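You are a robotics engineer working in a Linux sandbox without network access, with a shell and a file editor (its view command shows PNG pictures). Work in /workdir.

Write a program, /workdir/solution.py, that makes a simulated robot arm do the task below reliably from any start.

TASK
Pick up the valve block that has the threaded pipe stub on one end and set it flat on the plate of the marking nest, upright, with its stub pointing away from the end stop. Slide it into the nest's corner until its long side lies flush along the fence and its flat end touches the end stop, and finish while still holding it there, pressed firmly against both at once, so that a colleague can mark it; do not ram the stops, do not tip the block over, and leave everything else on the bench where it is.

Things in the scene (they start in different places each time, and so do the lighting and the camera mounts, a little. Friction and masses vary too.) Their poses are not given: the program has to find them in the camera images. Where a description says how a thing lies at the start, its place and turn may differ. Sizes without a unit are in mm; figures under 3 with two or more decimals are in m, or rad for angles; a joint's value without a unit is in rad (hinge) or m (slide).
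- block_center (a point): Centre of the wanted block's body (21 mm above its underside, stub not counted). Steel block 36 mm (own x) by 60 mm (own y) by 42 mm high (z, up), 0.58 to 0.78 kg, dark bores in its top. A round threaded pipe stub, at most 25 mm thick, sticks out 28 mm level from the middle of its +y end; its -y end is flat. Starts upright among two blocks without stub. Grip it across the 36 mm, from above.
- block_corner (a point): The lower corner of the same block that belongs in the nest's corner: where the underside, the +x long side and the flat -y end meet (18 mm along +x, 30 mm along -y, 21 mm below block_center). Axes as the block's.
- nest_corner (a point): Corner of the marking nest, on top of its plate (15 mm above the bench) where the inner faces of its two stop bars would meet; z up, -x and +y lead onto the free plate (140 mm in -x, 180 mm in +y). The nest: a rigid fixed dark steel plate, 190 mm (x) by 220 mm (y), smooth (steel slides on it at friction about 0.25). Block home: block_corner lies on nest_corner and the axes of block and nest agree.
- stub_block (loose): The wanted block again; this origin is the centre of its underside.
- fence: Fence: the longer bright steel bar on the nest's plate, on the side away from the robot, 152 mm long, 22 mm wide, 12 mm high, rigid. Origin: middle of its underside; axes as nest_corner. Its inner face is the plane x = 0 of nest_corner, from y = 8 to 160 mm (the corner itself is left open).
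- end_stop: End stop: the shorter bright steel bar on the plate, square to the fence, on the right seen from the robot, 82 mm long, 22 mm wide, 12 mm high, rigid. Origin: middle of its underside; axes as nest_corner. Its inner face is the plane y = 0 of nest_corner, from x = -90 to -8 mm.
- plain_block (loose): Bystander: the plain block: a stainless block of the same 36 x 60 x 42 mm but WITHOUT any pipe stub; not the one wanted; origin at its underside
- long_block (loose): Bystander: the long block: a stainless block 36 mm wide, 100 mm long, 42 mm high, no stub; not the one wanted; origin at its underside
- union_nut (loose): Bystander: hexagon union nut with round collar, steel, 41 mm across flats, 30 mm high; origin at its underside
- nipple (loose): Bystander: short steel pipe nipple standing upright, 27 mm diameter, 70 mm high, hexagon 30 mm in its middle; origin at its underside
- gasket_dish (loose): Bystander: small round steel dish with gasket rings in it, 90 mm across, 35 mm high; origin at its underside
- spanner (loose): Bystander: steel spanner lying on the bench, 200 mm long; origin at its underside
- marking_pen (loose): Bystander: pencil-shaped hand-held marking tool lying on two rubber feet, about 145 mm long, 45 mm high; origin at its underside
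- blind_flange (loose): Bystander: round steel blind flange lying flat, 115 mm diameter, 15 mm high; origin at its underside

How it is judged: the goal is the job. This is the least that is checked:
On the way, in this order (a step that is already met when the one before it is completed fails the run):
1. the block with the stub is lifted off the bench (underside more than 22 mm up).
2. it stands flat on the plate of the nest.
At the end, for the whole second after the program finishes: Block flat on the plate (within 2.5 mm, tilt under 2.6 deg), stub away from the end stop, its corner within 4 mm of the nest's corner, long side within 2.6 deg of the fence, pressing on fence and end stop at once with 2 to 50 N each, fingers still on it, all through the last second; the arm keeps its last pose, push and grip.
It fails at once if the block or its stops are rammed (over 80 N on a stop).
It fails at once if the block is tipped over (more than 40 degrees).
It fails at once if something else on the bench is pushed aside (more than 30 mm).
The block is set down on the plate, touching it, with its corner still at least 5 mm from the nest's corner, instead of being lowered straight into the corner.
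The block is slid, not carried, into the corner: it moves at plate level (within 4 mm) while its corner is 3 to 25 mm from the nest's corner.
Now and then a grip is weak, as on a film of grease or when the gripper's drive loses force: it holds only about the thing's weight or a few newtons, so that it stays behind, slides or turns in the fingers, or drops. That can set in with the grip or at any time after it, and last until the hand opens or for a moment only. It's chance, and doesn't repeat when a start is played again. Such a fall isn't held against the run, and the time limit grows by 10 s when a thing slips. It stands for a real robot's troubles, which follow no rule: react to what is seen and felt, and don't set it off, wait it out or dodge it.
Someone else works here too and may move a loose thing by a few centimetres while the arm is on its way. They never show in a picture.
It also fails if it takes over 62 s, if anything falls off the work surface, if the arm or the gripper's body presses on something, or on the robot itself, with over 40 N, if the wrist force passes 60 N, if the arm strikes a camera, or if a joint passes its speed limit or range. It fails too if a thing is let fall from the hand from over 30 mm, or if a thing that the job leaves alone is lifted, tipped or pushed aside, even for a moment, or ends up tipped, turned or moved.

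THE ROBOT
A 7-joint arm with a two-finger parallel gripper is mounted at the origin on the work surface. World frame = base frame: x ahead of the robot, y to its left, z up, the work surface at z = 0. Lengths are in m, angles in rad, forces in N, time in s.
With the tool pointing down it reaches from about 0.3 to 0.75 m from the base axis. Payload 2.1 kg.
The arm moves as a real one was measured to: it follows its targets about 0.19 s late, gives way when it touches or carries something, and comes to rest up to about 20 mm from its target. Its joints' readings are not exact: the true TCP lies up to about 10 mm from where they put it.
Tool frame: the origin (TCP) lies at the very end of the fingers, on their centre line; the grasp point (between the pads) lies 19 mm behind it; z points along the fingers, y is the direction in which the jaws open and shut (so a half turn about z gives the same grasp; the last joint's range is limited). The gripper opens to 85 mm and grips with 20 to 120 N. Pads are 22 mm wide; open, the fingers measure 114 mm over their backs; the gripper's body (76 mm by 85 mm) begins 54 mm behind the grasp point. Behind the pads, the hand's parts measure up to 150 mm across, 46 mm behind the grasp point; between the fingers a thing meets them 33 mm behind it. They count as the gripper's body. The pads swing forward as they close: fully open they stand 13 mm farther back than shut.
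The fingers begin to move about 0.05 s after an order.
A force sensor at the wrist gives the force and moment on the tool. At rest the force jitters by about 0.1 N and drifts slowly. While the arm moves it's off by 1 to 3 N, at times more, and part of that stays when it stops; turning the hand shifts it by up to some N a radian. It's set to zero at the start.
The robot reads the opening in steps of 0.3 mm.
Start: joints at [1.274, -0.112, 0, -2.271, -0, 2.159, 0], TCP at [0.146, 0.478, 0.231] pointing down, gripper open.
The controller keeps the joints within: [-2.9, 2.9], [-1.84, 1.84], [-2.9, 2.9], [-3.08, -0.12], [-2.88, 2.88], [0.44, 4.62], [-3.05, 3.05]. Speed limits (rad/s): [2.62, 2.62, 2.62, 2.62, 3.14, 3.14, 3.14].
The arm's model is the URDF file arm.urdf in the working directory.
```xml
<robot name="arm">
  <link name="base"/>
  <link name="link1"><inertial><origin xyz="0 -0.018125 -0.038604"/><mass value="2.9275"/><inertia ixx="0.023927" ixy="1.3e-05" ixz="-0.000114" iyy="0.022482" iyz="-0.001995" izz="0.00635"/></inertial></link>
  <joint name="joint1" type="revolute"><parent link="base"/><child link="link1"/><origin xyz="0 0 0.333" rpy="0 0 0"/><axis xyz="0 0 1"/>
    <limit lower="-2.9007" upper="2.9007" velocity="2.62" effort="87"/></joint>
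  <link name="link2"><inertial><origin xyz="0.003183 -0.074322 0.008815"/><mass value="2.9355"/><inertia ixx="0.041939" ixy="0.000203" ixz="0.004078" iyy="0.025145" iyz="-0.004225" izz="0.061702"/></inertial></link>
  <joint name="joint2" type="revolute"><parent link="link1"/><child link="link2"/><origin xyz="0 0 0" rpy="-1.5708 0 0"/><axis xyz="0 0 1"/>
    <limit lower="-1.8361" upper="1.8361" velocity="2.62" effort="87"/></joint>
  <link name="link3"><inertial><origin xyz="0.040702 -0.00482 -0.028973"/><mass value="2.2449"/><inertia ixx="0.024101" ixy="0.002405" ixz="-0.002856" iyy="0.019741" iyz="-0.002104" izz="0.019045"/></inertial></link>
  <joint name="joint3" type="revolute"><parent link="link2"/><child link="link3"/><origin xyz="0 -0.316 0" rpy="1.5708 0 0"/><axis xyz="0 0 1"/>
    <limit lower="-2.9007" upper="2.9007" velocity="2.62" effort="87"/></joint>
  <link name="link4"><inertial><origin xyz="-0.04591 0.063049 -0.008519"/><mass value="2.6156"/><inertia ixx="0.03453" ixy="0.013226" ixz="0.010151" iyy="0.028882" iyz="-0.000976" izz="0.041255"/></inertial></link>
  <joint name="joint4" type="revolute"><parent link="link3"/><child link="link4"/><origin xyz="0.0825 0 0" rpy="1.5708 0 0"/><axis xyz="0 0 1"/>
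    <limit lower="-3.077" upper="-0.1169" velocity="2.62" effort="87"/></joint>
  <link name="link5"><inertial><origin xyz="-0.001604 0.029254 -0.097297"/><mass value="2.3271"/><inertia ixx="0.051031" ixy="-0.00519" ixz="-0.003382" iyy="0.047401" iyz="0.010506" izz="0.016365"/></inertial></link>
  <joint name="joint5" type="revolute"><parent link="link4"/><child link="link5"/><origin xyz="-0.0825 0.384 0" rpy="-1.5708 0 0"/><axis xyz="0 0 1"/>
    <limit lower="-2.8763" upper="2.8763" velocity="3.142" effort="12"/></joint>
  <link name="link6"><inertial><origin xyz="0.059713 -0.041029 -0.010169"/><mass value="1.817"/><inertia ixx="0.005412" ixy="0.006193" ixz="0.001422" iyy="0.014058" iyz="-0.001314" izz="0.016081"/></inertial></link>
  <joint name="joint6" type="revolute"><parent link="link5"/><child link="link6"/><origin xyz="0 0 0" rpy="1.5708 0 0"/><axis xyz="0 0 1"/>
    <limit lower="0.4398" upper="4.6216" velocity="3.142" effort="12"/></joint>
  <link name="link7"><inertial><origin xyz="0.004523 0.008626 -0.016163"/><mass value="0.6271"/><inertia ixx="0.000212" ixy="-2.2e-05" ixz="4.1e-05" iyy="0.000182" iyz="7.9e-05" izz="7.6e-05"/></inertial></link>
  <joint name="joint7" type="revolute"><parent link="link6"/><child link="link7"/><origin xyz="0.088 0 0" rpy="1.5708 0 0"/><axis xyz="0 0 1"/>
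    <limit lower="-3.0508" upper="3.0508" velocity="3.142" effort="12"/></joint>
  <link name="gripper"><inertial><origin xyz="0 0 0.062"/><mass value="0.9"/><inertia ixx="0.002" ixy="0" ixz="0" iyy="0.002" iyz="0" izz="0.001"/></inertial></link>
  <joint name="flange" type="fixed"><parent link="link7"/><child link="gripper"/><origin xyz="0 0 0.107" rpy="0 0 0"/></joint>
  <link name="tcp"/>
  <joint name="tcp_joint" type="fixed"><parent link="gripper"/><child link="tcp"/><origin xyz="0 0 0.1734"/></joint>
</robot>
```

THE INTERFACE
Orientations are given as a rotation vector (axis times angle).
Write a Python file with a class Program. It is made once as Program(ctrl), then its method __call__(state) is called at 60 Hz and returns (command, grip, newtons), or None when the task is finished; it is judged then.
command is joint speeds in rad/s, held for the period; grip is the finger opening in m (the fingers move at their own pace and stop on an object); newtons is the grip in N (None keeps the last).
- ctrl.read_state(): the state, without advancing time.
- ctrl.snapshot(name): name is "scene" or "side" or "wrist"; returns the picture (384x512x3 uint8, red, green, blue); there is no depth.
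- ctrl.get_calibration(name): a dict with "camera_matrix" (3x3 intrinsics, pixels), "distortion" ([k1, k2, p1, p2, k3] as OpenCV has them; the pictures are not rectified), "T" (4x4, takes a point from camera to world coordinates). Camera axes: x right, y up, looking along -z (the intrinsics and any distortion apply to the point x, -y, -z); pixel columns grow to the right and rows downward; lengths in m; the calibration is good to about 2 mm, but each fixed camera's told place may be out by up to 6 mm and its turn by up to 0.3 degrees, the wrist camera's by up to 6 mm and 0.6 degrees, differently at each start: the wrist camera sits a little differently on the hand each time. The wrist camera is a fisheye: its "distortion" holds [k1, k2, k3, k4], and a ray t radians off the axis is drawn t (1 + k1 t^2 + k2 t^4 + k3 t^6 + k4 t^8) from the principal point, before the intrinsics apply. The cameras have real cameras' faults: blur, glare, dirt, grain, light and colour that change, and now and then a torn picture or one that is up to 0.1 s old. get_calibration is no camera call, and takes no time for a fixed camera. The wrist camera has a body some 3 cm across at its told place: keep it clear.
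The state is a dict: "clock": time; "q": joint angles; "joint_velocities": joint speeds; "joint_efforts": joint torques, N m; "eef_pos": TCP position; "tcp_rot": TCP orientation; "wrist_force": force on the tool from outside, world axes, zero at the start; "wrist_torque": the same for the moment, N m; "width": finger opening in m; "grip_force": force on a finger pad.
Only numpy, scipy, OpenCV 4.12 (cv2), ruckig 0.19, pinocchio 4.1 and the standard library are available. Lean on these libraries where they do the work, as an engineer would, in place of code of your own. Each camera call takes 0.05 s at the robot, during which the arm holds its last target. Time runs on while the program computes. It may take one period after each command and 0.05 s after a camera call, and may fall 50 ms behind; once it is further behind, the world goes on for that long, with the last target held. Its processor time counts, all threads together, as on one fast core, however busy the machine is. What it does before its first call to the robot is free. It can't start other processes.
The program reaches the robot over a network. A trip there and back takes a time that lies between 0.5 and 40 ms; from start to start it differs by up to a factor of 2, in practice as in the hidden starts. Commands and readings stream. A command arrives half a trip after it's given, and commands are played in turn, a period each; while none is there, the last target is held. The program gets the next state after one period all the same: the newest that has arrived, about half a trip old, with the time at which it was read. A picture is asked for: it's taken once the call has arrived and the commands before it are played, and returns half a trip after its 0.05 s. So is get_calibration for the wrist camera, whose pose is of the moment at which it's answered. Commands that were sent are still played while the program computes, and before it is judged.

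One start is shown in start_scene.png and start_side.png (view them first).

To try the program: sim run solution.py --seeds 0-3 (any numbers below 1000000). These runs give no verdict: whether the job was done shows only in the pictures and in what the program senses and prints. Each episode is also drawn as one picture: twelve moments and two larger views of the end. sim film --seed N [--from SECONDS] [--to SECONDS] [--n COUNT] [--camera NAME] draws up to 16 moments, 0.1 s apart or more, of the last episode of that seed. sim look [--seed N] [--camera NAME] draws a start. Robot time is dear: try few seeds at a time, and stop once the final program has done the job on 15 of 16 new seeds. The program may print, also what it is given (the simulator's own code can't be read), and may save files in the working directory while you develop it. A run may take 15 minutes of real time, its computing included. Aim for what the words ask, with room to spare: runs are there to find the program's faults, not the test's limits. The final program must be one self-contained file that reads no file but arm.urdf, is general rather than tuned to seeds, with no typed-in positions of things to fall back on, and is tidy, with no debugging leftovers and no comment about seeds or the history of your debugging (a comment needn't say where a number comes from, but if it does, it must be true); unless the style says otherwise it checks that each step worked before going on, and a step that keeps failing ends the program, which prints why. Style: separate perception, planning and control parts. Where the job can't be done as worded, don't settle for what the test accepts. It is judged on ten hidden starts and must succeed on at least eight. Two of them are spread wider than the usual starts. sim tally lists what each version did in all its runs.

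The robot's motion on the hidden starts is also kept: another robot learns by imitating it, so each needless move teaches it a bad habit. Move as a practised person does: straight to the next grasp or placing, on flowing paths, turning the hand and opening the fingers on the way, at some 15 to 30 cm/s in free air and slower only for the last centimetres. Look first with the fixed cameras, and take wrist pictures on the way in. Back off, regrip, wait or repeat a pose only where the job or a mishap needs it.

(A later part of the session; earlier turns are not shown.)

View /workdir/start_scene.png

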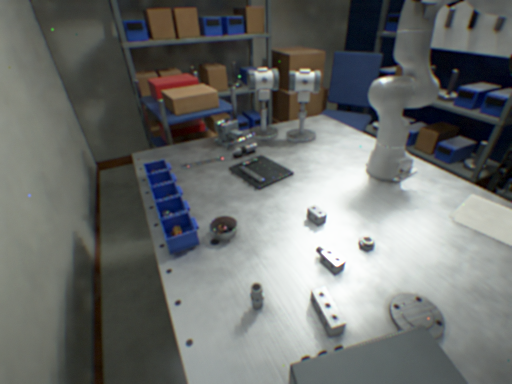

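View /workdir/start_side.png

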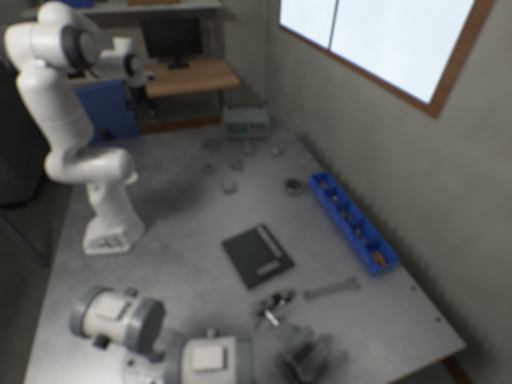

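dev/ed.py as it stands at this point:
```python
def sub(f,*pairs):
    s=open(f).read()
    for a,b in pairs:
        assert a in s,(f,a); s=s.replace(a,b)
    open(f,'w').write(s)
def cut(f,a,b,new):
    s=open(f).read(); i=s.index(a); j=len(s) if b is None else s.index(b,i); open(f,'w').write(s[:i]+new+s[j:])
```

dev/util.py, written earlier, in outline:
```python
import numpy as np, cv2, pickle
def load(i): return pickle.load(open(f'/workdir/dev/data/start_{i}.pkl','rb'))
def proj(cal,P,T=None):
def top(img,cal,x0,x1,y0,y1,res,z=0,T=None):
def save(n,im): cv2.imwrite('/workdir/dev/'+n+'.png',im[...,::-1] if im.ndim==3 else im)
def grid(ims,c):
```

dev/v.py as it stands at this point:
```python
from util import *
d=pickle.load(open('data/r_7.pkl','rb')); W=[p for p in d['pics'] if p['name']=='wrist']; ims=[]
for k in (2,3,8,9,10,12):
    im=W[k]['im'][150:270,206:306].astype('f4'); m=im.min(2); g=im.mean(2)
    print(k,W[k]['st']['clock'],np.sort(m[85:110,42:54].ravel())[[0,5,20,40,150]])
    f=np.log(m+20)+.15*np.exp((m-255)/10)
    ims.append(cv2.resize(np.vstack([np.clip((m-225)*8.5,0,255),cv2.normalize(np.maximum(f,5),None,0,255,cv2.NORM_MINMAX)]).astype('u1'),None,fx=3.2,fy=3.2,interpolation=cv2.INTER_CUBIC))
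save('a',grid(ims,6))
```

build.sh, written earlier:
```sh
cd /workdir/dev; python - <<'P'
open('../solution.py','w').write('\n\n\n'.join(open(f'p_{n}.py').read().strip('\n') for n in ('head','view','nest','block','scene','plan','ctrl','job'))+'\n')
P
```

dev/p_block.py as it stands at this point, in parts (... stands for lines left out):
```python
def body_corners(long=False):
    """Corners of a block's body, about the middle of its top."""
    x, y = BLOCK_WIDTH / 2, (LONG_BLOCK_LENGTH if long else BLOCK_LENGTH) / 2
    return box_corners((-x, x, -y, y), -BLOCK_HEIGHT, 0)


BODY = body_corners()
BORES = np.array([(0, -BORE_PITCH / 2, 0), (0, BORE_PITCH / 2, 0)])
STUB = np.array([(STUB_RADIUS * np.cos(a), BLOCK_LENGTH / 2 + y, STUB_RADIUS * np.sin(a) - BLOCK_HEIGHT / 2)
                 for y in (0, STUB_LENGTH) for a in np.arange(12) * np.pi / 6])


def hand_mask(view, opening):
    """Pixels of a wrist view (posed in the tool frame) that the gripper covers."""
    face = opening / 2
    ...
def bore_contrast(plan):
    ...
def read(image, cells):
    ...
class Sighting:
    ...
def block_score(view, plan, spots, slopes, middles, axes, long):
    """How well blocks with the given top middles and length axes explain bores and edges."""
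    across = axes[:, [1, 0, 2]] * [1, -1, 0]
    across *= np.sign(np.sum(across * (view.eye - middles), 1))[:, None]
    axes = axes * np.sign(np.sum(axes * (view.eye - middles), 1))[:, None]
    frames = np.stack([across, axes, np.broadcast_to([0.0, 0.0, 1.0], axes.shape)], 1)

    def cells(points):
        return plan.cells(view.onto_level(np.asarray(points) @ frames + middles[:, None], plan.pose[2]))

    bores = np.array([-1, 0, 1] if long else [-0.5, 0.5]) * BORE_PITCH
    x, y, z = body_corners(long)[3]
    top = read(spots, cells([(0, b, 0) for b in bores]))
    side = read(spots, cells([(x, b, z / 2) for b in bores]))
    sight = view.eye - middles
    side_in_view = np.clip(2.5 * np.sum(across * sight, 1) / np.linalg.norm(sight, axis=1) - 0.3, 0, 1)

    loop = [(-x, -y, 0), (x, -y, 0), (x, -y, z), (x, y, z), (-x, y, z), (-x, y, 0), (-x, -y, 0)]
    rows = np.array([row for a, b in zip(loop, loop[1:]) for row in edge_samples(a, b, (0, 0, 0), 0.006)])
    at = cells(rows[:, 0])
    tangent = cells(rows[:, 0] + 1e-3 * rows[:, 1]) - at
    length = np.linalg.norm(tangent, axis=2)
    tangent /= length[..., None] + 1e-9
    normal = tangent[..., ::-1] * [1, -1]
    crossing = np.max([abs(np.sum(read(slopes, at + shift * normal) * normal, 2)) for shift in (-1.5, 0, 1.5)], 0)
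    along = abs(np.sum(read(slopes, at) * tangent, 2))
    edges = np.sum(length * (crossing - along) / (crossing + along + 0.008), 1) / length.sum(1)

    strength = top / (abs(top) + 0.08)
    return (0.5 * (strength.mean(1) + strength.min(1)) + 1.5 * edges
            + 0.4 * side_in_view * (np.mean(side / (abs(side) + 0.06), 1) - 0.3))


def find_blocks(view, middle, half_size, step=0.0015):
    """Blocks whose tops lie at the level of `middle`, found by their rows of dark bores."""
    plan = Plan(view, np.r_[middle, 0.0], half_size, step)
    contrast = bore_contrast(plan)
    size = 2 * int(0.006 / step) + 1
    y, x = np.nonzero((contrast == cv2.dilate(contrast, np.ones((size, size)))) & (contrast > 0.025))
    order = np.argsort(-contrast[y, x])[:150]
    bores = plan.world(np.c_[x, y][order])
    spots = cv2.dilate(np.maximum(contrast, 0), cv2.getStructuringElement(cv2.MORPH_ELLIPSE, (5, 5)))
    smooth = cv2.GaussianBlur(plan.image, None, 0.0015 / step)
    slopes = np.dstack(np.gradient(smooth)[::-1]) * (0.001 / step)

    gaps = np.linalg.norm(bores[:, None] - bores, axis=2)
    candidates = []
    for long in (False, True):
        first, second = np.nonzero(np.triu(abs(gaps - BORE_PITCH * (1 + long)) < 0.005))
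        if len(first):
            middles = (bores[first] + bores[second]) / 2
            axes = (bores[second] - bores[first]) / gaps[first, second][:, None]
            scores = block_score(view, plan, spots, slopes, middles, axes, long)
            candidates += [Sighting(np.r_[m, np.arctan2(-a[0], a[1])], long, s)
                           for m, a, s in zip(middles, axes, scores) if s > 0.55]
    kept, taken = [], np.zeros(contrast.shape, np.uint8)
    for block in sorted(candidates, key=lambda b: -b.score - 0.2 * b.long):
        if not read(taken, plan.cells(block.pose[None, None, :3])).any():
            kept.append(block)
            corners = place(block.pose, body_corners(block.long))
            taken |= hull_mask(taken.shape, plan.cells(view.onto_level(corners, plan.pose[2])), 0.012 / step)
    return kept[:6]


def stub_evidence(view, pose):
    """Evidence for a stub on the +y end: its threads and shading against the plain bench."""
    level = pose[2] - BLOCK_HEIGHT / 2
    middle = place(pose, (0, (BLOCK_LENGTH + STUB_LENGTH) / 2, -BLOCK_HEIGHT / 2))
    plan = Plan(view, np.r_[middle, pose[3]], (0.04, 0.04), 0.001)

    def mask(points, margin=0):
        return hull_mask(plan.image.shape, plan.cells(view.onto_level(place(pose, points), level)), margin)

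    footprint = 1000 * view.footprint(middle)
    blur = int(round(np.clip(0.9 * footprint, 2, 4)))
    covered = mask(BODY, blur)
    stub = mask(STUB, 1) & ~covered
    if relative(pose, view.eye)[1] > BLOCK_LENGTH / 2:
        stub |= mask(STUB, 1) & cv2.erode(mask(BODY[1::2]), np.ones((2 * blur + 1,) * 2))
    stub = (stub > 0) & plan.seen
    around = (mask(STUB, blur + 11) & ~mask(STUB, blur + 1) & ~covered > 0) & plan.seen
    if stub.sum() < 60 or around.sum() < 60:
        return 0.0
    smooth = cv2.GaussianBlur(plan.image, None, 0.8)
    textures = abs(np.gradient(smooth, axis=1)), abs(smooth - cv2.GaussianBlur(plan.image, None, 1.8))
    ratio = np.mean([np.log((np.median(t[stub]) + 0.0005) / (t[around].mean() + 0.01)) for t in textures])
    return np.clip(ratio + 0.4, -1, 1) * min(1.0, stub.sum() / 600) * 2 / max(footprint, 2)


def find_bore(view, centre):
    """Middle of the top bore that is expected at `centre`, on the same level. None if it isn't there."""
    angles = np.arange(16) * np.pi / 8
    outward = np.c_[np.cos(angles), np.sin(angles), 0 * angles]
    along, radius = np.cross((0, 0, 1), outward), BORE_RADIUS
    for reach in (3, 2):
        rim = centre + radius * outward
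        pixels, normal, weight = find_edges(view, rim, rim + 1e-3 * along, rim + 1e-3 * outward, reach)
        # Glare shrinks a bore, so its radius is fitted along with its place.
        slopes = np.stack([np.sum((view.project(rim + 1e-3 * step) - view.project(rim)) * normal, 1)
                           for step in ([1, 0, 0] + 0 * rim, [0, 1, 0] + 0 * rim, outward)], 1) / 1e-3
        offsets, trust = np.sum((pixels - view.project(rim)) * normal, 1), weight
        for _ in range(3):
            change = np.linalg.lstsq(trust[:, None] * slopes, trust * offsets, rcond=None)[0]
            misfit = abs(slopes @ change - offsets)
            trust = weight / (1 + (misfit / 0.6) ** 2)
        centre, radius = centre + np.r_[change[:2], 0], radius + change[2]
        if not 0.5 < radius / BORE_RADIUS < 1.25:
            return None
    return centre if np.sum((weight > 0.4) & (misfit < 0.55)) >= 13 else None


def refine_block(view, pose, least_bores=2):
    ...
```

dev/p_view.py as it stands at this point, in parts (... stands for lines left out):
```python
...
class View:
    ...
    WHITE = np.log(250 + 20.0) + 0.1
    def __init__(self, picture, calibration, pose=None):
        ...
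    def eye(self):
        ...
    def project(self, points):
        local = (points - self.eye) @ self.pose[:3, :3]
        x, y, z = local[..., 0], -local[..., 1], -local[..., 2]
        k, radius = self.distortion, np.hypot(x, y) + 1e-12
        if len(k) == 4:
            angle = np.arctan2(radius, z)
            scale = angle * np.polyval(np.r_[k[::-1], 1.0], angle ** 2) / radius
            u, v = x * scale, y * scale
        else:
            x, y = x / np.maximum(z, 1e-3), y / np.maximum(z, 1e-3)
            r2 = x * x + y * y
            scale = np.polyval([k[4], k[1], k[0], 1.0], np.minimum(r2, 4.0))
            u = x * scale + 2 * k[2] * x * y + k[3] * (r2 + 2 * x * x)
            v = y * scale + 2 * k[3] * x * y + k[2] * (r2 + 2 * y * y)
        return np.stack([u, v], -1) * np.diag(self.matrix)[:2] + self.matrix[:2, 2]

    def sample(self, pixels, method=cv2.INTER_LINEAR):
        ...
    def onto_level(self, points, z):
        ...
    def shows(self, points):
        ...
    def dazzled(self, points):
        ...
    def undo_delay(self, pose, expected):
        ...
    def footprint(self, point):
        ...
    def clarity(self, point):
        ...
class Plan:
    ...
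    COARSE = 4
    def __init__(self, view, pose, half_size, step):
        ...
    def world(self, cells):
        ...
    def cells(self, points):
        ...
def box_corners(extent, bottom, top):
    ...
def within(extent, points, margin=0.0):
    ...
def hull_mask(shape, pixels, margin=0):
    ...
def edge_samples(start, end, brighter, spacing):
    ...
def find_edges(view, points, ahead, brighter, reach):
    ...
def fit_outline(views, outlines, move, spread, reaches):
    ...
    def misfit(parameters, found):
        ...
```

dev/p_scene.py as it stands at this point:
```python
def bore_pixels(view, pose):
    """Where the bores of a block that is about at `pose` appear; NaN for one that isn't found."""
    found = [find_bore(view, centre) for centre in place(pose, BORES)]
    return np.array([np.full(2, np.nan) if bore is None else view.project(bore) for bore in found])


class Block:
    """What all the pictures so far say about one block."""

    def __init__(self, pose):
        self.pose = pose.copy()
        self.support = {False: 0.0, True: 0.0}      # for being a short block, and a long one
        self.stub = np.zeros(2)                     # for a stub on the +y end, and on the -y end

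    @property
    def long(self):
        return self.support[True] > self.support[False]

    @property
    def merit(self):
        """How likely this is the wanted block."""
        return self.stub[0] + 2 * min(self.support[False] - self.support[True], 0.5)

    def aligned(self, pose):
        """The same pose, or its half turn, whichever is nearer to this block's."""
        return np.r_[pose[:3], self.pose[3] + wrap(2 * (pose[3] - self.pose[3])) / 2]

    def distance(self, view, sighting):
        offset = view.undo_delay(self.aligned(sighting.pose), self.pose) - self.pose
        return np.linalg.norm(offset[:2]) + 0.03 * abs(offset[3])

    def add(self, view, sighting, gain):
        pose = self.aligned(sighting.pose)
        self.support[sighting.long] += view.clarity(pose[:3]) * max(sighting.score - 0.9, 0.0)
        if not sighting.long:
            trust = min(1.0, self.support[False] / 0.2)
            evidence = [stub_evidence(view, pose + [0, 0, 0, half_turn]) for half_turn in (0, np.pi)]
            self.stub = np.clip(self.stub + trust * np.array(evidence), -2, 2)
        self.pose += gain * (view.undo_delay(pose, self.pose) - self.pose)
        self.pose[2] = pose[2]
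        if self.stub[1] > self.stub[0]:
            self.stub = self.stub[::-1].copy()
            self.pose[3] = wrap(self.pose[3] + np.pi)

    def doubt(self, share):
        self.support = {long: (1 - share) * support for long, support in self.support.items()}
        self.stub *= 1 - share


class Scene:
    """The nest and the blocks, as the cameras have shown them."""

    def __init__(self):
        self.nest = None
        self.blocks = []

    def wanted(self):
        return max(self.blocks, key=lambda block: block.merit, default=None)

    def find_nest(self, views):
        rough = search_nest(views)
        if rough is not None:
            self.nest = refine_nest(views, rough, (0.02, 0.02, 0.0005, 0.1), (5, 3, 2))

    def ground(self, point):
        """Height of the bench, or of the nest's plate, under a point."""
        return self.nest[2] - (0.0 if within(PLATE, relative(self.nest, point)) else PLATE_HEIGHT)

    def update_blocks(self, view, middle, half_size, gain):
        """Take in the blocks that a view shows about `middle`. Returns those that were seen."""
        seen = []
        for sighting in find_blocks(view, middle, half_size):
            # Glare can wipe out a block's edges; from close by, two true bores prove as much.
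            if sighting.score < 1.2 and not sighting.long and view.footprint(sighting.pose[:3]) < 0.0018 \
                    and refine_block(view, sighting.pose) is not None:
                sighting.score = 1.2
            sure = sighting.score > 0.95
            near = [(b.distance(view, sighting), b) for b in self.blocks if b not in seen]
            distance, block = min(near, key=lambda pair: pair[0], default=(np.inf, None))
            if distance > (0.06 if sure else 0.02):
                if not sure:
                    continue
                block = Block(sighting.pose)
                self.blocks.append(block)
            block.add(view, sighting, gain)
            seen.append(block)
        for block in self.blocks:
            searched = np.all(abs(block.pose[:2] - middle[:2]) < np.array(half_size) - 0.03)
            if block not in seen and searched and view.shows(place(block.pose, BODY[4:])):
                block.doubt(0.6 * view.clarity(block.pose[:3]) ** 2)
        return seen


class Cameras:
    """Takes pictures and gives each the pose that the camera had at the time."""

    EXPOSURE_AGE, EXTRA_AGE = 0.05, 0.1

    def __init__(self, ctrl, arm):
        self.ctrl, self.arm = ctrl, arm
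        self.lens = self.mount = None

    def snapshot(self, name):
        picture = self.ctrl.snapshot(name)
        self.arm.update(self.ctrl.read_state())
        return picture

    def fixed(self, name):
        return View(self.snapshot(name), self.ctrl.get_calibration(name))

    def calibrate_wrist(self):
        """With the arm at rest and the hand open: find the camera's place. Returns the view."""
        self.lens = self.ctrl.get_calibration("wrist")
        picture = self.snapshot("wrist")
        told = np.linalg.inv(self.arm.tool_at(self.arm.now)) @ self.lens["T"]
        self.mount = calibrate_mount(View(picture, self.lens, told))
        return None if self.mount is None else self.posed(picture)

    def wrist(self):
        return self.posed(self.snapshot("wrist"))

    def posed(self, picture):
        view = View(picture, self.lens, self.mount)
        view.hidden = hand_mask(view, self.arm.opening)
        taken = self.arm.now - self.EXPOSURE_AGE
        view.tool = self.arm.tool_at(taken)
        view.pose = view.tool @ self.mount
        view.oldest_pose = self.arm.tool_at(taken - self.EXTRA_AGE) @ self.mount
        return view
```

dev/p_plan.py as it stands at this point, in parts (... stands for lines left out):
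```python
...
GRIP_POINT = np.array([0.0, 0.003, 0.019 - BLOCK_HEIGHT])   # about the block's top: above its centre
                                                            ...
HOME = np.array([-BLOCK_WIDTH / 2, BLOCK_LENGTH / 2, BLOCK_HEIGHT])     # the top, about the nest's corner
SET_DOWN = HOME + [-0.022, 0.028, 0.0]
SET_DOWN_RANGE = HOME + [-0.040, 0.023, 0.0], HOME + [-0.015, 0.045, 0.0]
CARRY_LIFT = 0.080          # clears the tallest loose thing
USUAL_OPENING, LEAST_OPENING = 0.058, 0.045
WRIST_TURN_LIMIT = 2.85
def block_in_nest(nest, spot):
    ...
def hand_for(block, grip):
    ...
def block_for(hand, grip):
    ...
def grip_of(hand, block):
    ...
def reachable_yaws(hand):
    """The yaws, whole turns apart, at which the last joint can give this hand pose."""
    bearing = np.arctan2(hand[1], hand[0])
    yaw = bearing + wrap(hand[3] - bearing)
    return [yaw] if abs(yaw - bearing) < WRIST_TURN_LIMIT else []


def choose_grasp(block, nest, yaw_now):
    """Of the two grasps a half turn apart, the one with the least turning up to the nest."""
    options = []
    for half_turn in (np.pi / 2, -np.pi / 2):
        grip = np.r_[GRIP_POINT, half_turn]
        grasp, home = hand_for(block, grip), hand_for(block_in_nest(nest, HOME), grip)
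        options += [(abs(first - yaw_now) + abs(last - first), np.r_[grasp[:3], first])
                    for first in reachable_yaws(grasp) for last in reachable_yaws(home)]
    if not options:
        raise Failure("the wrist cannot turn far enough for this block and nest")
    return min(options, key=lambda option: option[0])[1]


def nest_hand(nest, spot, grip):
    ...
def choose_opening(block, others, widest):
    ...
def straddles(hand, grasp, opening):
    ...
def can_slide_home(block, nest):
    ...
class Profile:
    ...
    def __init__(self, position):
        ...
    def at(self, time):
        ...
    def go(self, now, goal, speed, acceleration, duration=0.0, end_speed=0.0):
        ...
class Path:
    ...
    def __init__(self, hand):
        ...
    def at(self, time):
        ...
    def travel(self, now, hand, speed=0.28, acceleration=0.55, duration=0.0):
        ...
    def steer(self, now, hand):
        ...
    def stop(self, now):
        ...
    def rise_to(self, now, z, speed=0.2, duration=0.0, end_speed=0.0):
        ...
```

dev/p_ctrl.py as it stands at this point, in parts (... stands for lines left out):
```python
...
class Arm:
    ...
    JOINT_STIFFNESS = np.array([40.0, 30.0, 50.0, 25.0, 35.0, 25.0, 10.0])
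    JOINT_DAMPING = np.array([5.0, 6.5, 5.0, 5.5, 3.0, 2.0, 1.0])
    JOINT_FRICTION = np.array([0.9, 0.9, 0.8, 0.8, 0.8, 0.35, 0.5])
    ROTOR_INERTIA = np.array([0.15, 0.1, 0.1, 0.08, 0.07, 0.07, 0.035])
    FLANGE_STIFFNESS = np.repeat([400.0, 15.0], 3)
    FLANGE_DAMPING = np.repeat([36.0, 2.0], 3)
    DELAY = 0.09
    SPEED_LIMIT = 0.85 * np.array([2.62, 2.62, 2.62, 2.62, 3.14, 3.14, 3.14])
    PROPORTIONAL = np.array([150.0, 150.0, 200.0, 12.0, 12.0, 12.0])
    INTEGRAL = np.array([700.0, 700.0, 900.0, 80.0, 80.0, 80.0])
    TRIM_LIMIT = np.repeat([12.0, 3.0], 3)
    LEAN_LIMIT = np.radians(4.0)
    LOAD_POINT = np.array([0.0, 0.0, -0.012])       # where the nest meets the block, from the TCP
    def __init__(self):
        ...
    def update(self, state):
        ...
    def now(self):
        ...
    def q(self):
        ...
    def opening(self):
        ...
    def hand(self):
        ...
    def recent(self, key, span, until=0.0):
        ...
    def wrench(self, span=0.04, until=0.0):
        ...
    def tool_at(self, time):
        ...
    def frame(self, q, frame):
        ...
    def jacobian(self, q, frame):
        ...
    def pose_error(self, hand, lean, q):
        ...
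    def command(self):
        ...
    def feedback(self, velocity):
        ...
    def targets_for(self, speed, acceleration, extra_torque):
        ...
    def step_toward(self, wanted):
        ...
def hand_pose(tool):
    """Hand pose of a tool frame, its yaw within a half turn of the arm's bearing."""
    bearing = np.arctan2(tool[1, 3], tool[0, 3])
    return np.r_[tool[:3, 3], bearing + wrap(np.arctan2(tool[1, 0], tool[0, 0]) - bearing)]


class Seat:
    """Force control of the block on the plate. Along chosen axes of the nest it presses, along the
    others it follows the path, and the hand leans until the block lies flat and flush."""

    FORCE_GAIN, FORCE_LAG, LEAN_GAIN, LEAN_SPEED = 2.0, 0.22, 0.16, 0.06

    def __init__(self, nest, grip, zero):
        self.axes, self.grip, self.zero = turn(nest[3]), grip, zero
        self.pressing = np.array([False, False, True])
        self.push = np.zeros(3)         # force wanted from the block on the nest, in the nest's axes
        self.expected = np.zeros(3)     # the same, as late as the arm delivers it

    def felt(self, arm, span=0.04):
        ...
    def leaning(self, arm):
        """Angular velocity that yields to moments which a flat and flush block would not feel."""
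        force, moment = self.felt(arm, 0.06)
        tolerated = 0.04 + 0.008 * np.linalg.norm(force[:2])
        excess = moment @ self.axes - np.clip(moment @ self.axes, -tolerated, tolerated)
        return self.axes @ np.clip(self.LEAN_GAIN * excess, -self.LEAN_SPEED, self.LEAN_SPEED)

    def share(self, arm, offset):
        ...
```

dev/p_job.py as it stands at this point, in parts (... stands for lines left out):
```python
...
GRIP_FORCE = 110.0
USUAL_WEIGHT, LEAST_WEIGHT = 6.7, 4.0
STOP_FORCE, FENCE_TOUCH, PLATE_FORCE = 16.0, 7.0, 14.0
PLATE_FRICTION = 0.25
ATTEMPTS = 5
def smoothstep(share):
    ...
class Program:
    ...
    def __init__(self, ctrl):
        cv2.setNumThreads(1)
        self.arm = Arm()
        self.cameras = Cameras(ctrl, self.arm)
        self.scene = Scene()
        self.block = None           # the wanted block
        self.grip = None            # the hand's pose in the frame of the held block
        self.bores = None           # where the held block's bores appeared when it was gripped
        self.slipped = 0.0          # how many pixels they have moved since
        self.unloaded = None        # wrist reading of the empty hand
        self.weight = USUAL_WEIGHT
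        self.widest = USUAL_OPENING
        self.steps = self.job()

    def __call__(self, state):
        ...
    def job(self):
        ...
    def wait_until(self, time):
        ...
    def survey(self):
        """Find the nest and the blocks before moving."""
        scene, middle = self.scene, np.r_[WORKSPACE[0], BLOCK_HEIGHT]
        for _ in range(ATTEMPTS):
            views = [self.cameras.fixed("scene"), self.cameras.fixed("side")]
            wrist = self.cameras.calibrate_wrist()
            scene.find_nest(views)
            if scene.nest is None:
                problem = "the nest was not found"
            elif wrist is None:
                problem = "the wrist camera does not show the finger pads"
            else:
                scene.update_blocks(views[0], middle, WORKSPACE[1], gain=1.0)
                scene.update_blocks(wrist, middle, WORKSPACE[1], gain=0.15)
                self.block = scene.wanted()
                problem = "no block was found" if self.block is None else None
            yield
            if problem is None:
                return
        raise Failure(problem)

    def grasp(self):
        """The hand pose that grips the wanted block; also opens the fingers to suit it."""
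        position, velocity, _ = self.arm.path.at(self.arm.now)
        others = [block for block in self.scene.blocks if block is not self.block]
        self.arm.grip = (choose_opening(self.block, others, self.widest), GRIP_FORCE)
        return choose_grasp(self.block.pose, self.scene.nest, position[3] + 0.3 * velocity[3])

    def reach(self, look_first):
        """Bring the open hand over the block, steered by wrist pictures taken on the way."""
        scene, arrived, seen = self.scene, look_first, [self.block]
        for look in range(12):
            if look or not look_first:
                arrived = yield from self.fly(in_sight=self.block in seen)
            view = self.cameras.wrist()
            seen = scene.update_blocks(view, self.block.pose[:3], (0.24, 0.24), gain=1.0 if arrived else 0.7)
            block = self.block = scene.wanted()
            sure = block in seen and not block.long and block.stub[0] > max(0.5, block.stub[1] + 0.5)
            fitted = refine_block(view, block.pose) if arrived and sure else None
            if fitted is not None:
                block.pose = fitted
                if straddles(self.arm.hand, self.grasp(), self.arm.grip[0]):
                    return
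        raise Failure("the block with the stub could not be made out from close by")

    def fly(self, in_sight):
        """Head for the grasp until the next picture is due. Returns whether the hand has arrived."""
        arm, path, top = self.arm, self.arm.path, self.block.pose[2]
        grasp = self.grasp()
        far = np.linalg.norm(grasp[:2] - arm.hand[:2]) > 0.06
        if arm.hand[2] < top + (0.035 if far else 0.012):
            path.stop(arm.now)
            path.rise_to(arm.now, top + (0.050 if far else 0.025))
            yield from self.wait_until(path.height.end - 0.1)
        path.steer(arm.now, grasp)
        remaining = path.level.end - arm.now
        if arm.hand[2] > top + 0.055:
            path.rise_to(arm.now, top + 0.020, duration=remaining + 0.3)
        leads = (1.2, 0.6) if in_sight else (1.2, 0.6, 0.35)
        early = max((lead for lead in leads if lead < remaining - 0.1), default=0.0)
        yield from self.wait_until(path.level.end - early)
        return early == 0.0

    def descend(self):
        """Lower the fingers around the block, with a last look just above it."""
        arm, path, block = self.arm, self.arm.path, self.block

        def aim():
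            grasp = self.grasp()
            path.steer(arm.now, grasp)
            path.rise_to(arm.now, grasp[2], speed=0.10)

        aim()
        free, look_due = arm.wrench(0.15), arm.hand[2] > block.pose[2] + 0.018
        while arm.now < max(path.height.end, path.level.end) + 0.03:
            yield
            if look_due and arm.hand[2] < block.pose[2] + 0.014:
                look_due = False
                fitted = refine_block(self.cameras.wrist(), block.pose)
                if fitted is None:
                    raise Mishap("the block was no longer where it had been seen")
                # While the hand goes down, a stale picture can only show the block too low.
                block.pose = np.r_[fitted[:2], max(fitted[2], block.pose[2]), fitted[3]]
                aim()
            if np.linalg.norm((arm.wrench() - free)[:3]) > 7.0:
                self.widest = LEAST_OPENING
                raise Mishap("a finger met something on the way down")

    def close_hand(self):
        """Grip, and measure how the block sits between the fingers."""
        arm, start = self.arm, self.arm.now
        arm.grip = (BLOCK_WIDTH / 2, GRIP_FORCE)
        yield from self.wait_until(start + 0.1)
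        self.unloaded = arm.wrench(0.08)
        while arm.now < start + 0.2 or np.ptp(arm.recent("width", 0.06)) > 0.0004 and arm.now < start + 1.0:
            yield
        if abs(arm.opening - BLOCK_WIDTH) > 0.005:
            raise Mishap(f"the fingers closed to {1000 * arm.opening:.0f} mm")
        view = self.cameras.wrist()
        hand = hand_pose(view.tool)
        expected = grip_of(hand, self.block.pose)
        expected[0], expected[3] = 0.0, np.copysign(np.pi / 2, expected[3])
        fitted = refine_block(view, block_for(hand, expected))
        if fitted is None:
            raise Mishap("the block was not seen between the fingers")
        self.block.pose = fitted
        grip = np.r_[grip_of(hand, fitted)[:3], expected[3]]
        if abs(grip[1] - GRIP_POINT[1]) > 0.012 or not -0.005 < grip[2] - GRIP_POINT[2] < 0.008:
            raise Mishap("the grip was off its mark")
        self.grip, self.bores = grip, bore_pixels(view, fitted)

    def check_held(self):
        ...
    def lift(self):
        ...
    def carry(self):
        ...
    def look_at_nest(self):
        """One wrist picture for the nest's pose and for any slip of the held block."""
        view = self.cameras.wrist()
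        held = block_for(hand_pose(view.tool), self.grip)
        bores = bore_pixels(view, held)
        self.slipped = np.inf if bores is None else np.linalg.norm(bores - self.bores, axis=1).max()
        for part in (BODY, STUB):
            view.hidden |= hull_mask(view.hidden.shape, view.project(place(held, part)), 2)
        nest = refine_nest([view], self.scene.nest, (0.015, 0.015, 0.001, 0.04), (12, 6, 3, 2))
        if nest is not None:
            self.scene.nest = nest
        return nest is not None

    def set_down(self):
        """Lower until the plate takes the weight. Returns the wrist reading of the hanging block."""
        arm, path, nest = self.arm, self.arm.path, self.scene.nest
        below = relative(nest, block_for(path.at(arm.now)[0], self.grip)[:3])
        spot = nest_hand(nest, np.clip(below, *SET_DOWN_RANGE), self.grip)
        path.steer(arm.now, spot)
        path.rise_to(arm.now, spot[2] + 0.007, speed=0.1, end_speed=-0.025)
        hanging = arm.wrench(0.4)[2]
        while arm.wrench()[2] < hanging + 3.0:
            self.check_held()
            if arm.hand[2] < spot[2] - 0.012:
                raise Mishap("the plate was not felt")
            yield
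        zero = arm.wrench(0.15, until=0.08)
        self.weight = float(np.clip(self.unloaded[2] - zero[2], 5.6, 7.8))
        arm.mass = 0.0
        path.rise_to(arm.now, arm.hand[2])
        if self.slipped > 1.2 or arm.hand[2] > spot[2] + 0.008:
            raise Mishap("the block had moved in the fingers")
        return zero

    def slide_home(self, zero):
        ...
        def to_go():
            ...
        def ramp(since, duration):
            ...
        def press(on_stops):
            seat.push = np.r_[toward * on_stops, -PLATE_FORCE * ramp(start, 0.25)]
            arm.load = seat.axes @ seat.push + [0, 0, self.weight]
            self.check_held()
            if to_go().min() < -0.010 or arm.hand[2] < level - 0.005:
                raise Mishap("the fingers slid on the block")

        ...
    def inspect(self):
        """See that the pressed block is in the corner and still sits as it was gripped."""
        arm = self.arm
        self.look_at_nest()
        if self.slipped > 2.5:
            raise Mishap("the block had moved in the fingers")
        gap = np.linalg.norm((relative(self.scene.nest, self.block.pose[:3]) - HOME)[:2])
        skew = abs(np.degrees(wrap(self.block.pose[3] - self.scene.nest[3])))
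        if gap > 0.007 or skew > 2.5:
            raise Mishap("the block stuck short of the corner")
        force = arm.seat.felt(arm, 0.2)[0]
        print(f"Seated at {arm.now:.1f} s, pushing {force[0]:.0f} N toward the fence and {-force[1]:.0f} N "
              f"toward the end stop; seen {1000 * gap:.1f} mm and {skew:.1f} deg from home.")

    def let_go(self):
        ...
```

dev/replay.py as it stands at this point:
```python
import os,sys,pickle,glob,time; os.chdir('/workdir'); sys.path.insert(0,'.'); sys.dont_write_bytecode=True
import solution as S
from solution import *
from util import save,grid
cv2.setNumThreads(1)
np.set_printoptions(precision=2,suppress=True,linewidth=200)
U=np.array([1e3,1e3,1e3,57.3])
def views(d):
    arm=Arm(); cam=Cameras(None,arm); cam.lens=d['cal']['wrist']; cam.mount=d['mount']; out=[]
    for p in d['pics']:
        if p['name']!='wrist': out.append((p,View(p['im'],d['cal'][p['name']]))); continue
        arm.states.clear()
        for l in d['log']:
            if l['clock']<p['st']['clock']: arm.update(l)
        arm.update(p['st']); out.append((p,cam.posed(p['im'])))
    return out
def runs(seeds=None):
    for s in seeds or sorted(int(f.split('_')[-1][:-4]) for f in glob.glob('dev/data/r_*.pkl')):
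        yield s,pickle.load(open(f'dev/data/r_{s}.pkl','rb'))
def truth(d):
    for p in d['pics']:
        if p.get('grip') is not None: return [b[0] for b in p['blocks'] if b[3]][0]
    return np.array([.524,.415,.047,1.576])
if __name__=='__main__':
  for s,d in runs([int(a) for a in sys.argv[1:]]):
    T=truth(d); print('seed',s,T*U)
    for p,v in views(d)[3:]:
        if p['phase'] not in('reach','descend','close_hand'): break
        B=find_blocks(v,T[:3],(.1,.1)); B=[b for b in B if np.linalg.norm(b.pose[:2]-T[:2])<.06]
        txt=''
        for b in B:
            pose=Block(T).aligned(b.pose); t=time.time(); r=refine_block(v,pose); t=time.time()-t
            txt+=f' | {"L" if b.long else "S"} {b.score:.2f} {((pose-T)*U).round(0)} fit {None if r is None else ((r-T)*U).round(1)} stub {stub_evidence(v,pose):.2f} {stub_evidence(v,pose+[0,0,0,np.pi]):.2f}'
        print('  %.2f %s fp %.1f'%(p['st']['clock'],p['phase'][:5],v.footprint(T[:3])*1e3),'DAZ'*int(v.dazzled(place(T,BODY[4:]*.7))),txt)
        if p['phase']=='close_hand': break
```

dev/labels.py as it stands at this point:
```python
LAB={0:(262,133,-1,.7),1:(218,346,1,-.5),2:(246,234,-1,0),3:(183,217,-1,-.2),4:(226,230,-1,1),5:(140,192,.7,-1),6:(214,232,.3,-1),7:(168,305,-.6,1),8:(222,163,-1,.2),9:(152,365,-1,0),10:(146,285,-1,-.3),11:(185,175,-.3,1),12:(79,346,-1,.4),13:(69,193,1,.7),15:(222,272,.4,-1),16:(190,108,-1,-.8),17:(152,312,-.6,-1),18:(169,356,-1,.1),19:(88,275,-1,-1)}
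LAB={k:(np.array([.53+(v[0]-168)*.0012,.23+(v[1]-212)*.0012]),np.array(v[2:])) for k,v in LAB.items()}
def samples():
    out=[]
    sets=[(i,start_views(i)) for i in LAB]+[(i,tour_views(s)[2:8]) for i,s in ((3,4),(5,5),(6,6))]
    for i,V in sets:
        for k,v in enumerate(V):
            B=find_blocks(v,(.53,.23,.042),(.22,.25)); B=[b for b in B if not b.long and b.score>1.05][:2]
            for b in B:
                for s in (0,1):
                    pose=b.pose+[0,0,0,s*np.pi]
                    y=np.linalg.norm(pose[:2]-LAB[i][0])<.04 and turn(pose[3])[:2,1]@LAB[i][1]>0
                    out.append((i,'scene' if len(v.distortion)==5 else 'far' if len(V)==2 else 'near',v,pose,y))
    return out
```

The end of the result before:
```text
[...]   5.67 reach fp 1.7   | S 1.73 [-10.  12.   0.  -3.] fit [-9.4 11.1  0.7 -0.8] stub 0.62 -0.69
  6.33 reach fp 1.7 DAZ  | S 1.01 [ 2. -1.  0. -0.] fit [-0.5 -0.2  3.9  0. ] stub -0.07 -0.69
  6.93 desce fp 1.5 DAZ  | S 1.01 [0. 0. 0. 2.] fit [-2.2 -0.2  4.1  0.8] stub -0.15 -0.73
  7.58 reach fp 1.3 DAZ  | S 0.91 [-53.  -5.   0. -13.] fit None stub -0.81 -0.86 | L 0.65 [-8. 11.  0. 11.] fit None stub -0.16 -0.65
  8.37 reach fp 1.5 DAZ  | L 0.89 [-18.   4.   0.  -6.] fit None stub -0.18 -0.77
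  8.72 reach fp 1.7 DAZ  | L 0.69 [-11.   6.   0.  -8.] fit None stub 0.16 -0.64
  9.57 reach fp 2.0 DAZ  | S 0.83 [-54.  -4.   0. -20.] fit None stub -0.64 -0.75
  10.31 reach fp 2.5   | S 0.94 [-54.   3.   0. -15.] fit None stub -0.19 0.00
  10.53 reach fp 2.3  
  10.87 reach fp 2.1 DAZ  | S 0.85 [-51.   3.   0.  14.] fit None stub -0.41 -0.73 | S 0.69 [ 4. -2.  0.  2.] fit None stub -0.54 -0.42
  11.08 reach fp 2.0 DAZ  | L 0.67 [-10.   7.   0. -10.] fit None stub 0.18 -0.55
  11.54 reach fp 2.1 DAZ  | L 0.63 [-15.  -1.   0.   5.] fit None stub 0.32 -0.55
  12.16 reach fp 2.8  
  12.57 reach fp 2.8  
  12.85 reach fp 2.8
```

```bash
cd /workdir/dev; python - <<'E'
from ed import *
cut('p_block.py','    gaps = np.linalg.norm(bores','def stub_evidence(','''    gaps = np.linalg.norm(bores[:, None] - bores, axis=2)
    candidates = []
    for long in (False, True):
        first, second = np.nonzero(np.triu(abs(gaps - BORE_PITCH * (1 + long)) < 0.005))
        if len(first):
            middles = (bores[first] + bores[second]) / 2
            axes = (bores[second] - bores[first]) / gaps[first, second][:, None]
            scores = block_score(view, plan, spots, slopes, middles, axes, long)
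            candidates += [Sighting(np.r_[m, np.arctan2(-a[0], a[1])], long, s)
                           for m, a, s in zip(middles, axes, scores) if s > 0.55]

    # From close by, true round bores count for more than edges, which glare can wipe out.
    candidates.sort(key=lambda block: np.linalg.norm(block.pose[:3] - middle) - 0.1 * block.score)
    for block in [block for block in candidates if view.footprint(block.pose[:3]) < 0.0022][:10]:
        rims = (find_bore(view, centre) for centre in place(block.pose, bore_row(block.long)))
        block.score += -0.25 if any(rim is None for rim in rims) else 0.3

    kept, taken = [], np.zeros(contrast.shape, np.uint8)
    for block in sorted(candidates, key=lambda block: -block.score - 0.2 * block.long):
        if not read(taken, plan.cells(block.pose[None, None, :3])).any():
            kept.append(block)
            corners = view.onto_level(place(block.pose, body_corners(block.long)), middle[2])
            taken |= hull_mask(taken.shape, plan.cells(corners), 0.012 / step)
    return kept[:6]


''')
sub('p_block.py',("BODY = body_corners()\nBORES = np.array([(0, -BORE_PITCH / 2, 0), (0, BORE_PITCH / 2, 0)])\n",'''def bore_row(long=False):
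    """Middles of a block's top bores, about the middle of its top."""
    return np.outer([-1, 0, 1] if long else [-0.5, 0.5], [0, BORE_PITCH, 0])


BODY, BORES = body_corners(), bore_row()
'''),("    bores = np.array([-1, 0, 1] if long else [-0.5, 0.5]) * BORE_PITCH\n",""),
("cells([(0, b, 0) for b in bores])","cells(bore_row(long))"),("cells([(x, b, z / 2) for b in bores])","cells(bore_row(long) + [x, 0, z / 2])"),
("ratio + 0.4","ratio + 0.5"))
cut('p_block.py','        pixels, normal, weight = find_edges(view, rim','        for _ in range(3):','''        pixels, normal, weight = find_edges(view, rim, rim + 1e-3 * along, rim + 1e-3 * outward, reach)
        # Glare shrinks a bore, so its radius is fitted along with its place.
        drawn = view.project(rim + 1e-3 * changes)
        slopes = np.sum((drawn[1:] - drawn[0]) * normal, 2).T / 1e-3
        offsets, trust = np.sum((pixels - drawn[0]) * normal, 1), weight
''')
sub('p_block.py',("    for reach in (3, 2):\n        rim","    changes = np.stack(np.broadcast_arrays(0.0, [1.0, 0, 0], [0, 1.0, 0], outward))\n    for reach in (3, 2):\n        rim"))
sub('p_view.py',("scale = angle * np.polyval(np.r_[k[::-1], 1.0], angle ** 2) / radius","t2 = angle * angle\n            scale = angle * (1 + t2 * (k[0] + t2 * (k[1] + t2 * (k[2] + t2 * k[3])))) / radius"))
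cut('p_scene.py','def bore_pixels(','class Block:','''def slippage(view, pose, pixels):
    """How many pixels the bores of the held block, thought to be at `pose`, are from `pixels`."""
    found = [find_bore(view, centre) for centre in place(pose, BORES)]
    shifts = [np.linalg.norm(view.project(bore) - pixel) for bore, pixel in zip(found, pixels) if bore is not None]
    return max(shifts, default=0.0 if view.dazzled(place(pose, BORES)) else np.inf)


''')
cut('p_scene.py','            # Glare can wipe out',"            sure = sighting","")
sub('p_scene.py',('''            if block not in seen and searched and view.shows(place(block.pose, BODY[4:])):
''','''            top = place(block.pose, BODY[4:])
            if block not in seen and searched and view.shows(top) and not view.dazzled(top):
'''),
('''    def wanted(self):
        return max(self.blocks, key=lambda block: block.merit, default=None)
''','''    def wanted(self):
        return max(self.blocks, key=lambda block: block.merit, default=None)

    def surely_wanted(self, block):
        """Whether the block clearly has the stub at its +y end, or is clearly the only one that can."""
        rivals = [b.stub[0] for b in self.blocks if b is not block and not b.long and b.support[False] > 0.5]
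        needed = min(0.5, max(rivals, default=0.0) + 1.0)
        return not block.long and block.stub[0] > max(needed, block.stub[1] + 0.6)
'''),
('''        self.mount = calibrate_mount(View(picture, self.lens, told))
        return None if self.mount is None else self.posed(picture)''','''        self.mount = calibrate_mount(View(picture, self.lens, told))
        if self.mount is None:
            print("The finger pads cannot be made out; going by the wrist camera's told place.")
            self.mount = told
        return self.posed(picture)'''))
sub('p_plan.py',("def choose_grasp(block, nest, yaw_now):","def choose_grasp(block, nest, yaw_now, dazzled_yaw=None):"),
('''up to the nest."""''','''up to the nest,
    unless the wrist camera was dazzled from that side."""'''),
('''        options += [(abs(first - yaw_now) + abs(last - first), np.r_[grasp[:3], first])''','''        shunned = dazzled_yaw is not None and abs(wrap(grasp[3] - dazzled_yaw)) < np.pi / 2
        options += [((shunned, abs(first - yaw_now) + abs(last - first)), np.r_[grasp[:3], first])'''))
sub('p_ctrl.py',('''        return self.axes @ np.clip(self.LEAN_GAIN * excess, -self.LEAN_SPEED, self.LEAN_SPEED)''','''        wanted = self.axes @ np.clip(self.LEAN_GAIN * excess, -self.LEAN_SPEED, self.LEAN_SPEED)
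        self.lean_speed += (wanted - self.lean_speed) * DT / self.LEAN_SMOOTHING
        return self.lean_speed'''),
("    FORCE_GAIN, FORCE_LAG, LEAN_GAIN, LEAN_SPEED = 2.0, 0.22, 0.16, 0.06","    FORCE_GAIN, FORCE_LAG = 2.0, 0.22\n    LEAN_GAIN, LEAN_SPEED, LEAN_SMOOTHING = 0.16, 0.06, 0.12"),
("delivers it\n","delivers it\n        self.lean_speed = np.zeros(3)\n"))
sub('p_job.py',('''            elif wrist is None:
                problem = "the wrist camera does not show the finger pads"
''',''),("position[3] + 0.3 * velocity[3])","position[3] + 0.3 * velocity[3], self.dazzled_yaw)"),
("        self.widest = USUAL_OPENING\n","        self.widest = USUAL_OPENING\n        self.dazzled_yaw = None     # a turn of the hand at which glare hid the block\n        self.nest_slack = 0.022     # how far the stops may be from where they are expected\n"),
('''            sure = block in seen and not block.long and block.stub[0] > max(0.5, block.stub[1] + 0.5)
''','''            sure = block in seen and scene.surely_wanted(block)
'''),
('''                    return
        raise Failure("the block with''','''                    return
            elif arrived and view.dazzled(place(block.pose, BORES)):
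                self.dazzled_yaw = self.arm.hand[3]
        raise Failure("the block with'''),
("far = np.linalg.norm(grasp[:2] - arm.hand[:2]) > 0.06","far = np.linalg.norm((grasp - arm.hand) * [1, 1, 0, 0.08]) > 0.06"),
('''                fitted = refine_block(self.cameras.wrist(), block.pose)
                if fitted is None:
                    raise Mishap("the block was no longer where it had been seen")
''','''                fitted = self.confirm(self.cameras.wrist(), block.pose)
'''),
('''        fitted = refine_block(view, block_for(hand, expected))
        if fitted is None:
            raise Mishap("the block was not seen between the fingers")
        self.block.pose = fitted
''','''        fitted = self.block.pose = self.confirm(view, block_for(hand, expected))
'''),
('''    def descend(self):''','''    @staticmethod
    def confirm(view, pose):
        """The block's pose, corrected by as much of it as a close picture shows."""
        fitted = refine_block(view, pose, least_bores=1)
        if fitted is None and not view.dazzled(place(pose, BORES)):
            raise Mishap("the block was no longer where it had been seen")
        return pose if fitted is None else fitted

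    def descend(self):'''),
("grip, bore_pixels(view, fitted)","grip, view.project(place(fitted, BORES))"),
('''        bores = bore_pixels(view, held)
        self.slipped = np.inf if bores is None else np.linalg.norm(bores - self.bores, axis=1).max()
''','''        self.slipped = slippage(view, held, self.bores)
'''),
('''        for _ in range(3):
            if self.look_at_nest():
                return
            yield
        raise Failure("the wrist camera does not find the nest where the fixed cameras saw it")
''','''        if not self.look_at_nest():
            yield
            if not self.look_at_nest():
                print("The wrist camera cannot make out the nest; going by the fixed cameras and by feel.")
'''),
("            self.scene.nest = nest\n","            self.scene.nest, self.nest_slack = nest, 0.010\n"),("to_go().min() < -0.010","to_go().min() < -self.nest_slack"),
("gap > 0.007 or","gap > self.nest_slack - 0.003 or"),
("        path.rise_to(arm.now, arm.hand[2])\n","        path.stop(arm.now)\n"))
E
sh build.sh; OMP_NUM_THREADS=1 python replay.py 0 7 3
cat > v.py <<'E'
exec(open('replay.py').read().split("if __name__")[0])
from util import load
def SE(st): return pin.SE3(pin.exp3(st['tcp_rot']),st['eef_pos']).homogeneous
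for i in range(20):
    d=load(i); cal=d['wrist_cal']; told=np.linalg.inv(SE(d['st']))@cal['T']; m=calibrate_mount(View(d['wrist'][0],cal,told))
    sc=Scene(); V=[View(d[n][0],d[n+'_cal']) for n in('scene','side')]; sc.find_nest(V)
    w=View(d['wrist'][0],cal,m); w.hidden=hand_mask(w,.085); w.pose=w.oldest_pose=SE(d['st'])@m
    mid=np.r_[WORKSPACE[0],.042]; sc.update_blocks(V[0],mid,WORKSPACE[1],1.); sc.update_blocks(w,mid,WORKSPACE[1],.15); b=sc.wanted()
    exec(open('dev/labels.py').read().split('def samples')[0])
    ok=i in LAB and (np.linalg.norm(b.pose[:2]-LAB[i][0])<.04, turn(b.pose[3])[:2,1]@LAB[i][1]>0)
    print(i,(told-m)[:3,3]*1e3,sc.nest*U,ok,np.sort([b.merit for b in sc.blocks])[::-1][:3])
E
OMP_NUM_THREADS=1 python v.py
```

```text
seed 0 [654.11 140.6   45.94  55.85]
  1.81 reach fp 2.6   | S 1.59 [29.  8.  0.  3.] fit [16.8 10.9 13.4  2.5] stub 0.75 -0.23
  2.41 reach fp 1.4   | S 1.86 [26. -5.  0.  3.] fit [24.9 -3.8  4.1  2. ] stub 1.00 -0.40
  3.01 reach fp 1.7 DAZ  | S 1.32 [ 1. -2.  0. -0.] fit [ 0.9 -0.8 -0.5 -0.9] stub 0.74 -0.64
  3.62 desce fp 1.4 DAZ  | S 1.31 [ 2. -2.  0. -0.] fit [ 1.5 -1.  -2.9 -0.6] stub 0.72 -0.97
  4.42 close fp 1.3 DAZ  | S 1.93 [0. 0. 0. 1.] fit [ 0.2  0.   0.4 -0.3] stub 0.43 -0.57
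seed 7 [524.  415.   47.   90.3]
  1.28 reach fp 4.3 DAZ  | S 0.72 [20. -8.  0. -0.] fit None stub -0.02 -0.11
  1.88 reach fp 2.7  
  2.20 reach fp 2.0 DAZ  | S 1.09 [1. 2. 0. 3.] fit [-0.7  1.3  2.8  2.4] stub -0.45 -0.52
  3.05 reach fp 1.9   | S 1.27 [-4.  0.  0.  3.] fit None stub 0.73 0.00
  4.12 reach fp 2.9   | S 1.73 [ -2. -22.   0.   5.] fit [ -2.2 -17.5  -4.3   5.2] stub 0.54 -0.65
  5.07 reach fp 3.3   | S 1.78 [-6. -4.  0. -0.] fit [-7.1  3.7 -6.   1.1] stub 0.20 -0.45
  5.67 reach fp 1.7   | S 2.03 [-10.  12.   0.  -3.] fit [-9.4 11.1  0.7 -0.8] stub 0.72 -0.59
  6.33 reach fp 1.7 DAZ  | S 1.31 [ 2. -1.  0. -0.] fit [-0.5 -0.2  3.9  0. ] stub 0.03 -0.69
  6.93 desce fp 1.5 DAZ  | S 1.31 [0. 0. 0. 2.] fit [-2.2 -0.2  4.1  0.8] stub -0.05 -0.73
  7.58 reach fp 1.3 DAZ  | L 0.40 [-8. 11.  0. 11.] fit None stub -0.06 -0.65
  8.37 reach fp 1.5 DAZ  | S 1.35 [-1.  0.  0.  3.] fit [-1.2 -0.2  2.   1. ] stub 0.05 -0.72
  8.72 reach fp 1.7 DAZ  | S 1.00 [2. 2. 0. 2.] fit [-2.7  1.8  6.6  2.5] stub -0.28 -0.55
  9.57 reach fp 2.0 DAZ  | S 0.58 [-54.  -4.   0. -20.] fit None stub -0.54 -0.75
  10.31 reach fp 2.5   | S 0.69 [-54.   3.   0. -15.] fit None stub -0.09 0.00
  10.53 reach fp 2.3  
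  10.87 reach fp 2.1 DAZ  | S 0.60 [-51.   3.   0.  14.] fit None stub -0.31 -0.73 | S 0.44 [ 4. -2.  0.  2.] fit None stub -0.44 -0.42
  11.08 reach fp 2.0 DAZ  | S 1.10 [2. 2. 0. 2.] fit [-0.7  1.7  3.3  0.8] stub 0.01 -0.51
  11.54 reach fp 2.1 DAZ  | S 0.98 [ 0.  3.  0. -3.] fit [-3.   3.2  4.1 -1.9] stub -0.36 -0.47
  12.16 reach fp 2.8  
  12.57 reach fp 2.8  
  12.85 reach fp 2.8  
seed 3 [591.85 273.86  45.77  46.23]
  1.77 reach fp 2.6   | S 1.39 [ 28. -16.   0.   1.] fit [ 18.3 -14.1  10.4   1.1] stub 0.76 -0.39
  2.37 reach fp 1.6   | S 1.67 [22. -4.  0.  3.] fit [21.5 -3.6  1.9  2.9] stub 0.93 -0.66 | L 0.37 [-19.  20.   0. -34.] fit None stub -0.46 -0.49
  3.20 reach fp 1.6   | S 1.84 [ 2. -2.  0.  1.] fit [ 1.2 -0.6 -2.7  0.3] stub 0.19 -1.00
  3.57 desce fp 1.5   | S 1.79 [ 1. -2.  0.  1.] fit [-1.9  1.  -7.3  0.1] stub 0.17 -1.00 | S 1.21 [-26.  51.   0. -74.] fit None stub 0.00 -0.50
  4.32 close fp 1.2   | S 1.82 [-1.  0.  0.  1.] fit [ 0.  -0.2  0.3  0. ] stub 0.31 -1.00
0 [ 2.59 -2.71 -2.71] [ 542.38 -319.74   14.98  -19.48] (np.True_, np.True_) [1.01 0.63 0.25]
1 [ 2.12  3.31 -0.9 ] [ 594.31 -334.16   14.92  -17.09] (np.True_, np.True_) [1.4  0.55 0.06]
2 [ 3.94 -1.27 -0.34] [ 624.48 -337.45   14.84   14.59] (np.True_, np.True_) [ 1.62  0.45 -1.07]
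3 [-4.23 -2.08  2.46] [ 541.73 -213.35   14.76  -13.92] (np.True_, np.True_) [1.4  0.25 0.25]
4 [-1.02 -1.06 -3.11] [ 585.53 -258.7    14.48   -9.95] (np.True_, np.True_) [1.86 0.67 0.19]
5 [-0.92 -0.79  4.16] [ 610.74 -294.01   14.87  -16.49] (np.True_, np.True_) [1.17 0.35 0.07]
6 [-0.14 -2.47 -4.12] [ 495.98 -335.55   14.98   -4.9 ] (np.True_, np.True_) [1.15 0.45 0.2 ]
7 [-0.32 -2.97 -1.74] [624.71 -69.25  14.24  11.92] (np.True_, np.True_) [1.42 0.52 0.13]
8 [ 1.26  1.59 -1.41] [ 550.69 -195.71   14.29   11.43] (np.True_, np.True_) [1.76 0.52 0.22]
9 [-0.16  0.9  -1.3 ] [ 595.29 -119.88   14.75  -11.21] (np.True_, np.True_) [ 1.34  0.57 -1.19]
10 [ 4.78 -2.11  1.33] [ 587.36 -299.22   15.11  -18.87] (np.True_, np.True_) [1.69 0.53 0.19]
11 [3.46 3.01 2.37] [ 533.87 -353.2    14.71  -14.14] (np.True_, np.True_) [0.9  0.32 0.29]
12 [-2.18 -0.25 -3.4 ] [ 652.93 -195.49   14.45   19.07] (np.True_, np.True_) [1.81 0.77 0.18]
13 [-0.16 -3.53 -2.82] [ 531.02 -190.02   14.65   -8.96] (np.True_, np.True_) [1.63 0.56 0.18]
14 [ 2.94  0.42 -3.11] [ 648.13 -231.67   14.87   -6.1 ] False [0.97 0.24 0.11]
15 [-1.34  4.58 -3.55] [ 620.13 -255.42   14.59  -18.51] (np.True_, np.True_) [ 1.5   0.46 -0.06]
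16 [ 2.24 -2.2  -1.33] [ 580.4  -353.47   14.63   14.64] (np.True_, np.True_) [1.01 0.5  0.22]
17 [-3.97  0.54 -3.47] [ 571.44 -277.7    14.58    6.1 ] (np.True_, np.True_) [1.69 0.47 0.23]
18 [ 3.01 -1.34 -3.85] [ 501.04 -292.01   14.63  -16.13] (np.True_, np.True_) [1.86 0.46 0.07]
19 [ 1.42  2.49 -0.02] [ 650.58 -249.61   15.21   14.44] (np.True_, np.True_) [1.51 0.49 0.24]
```

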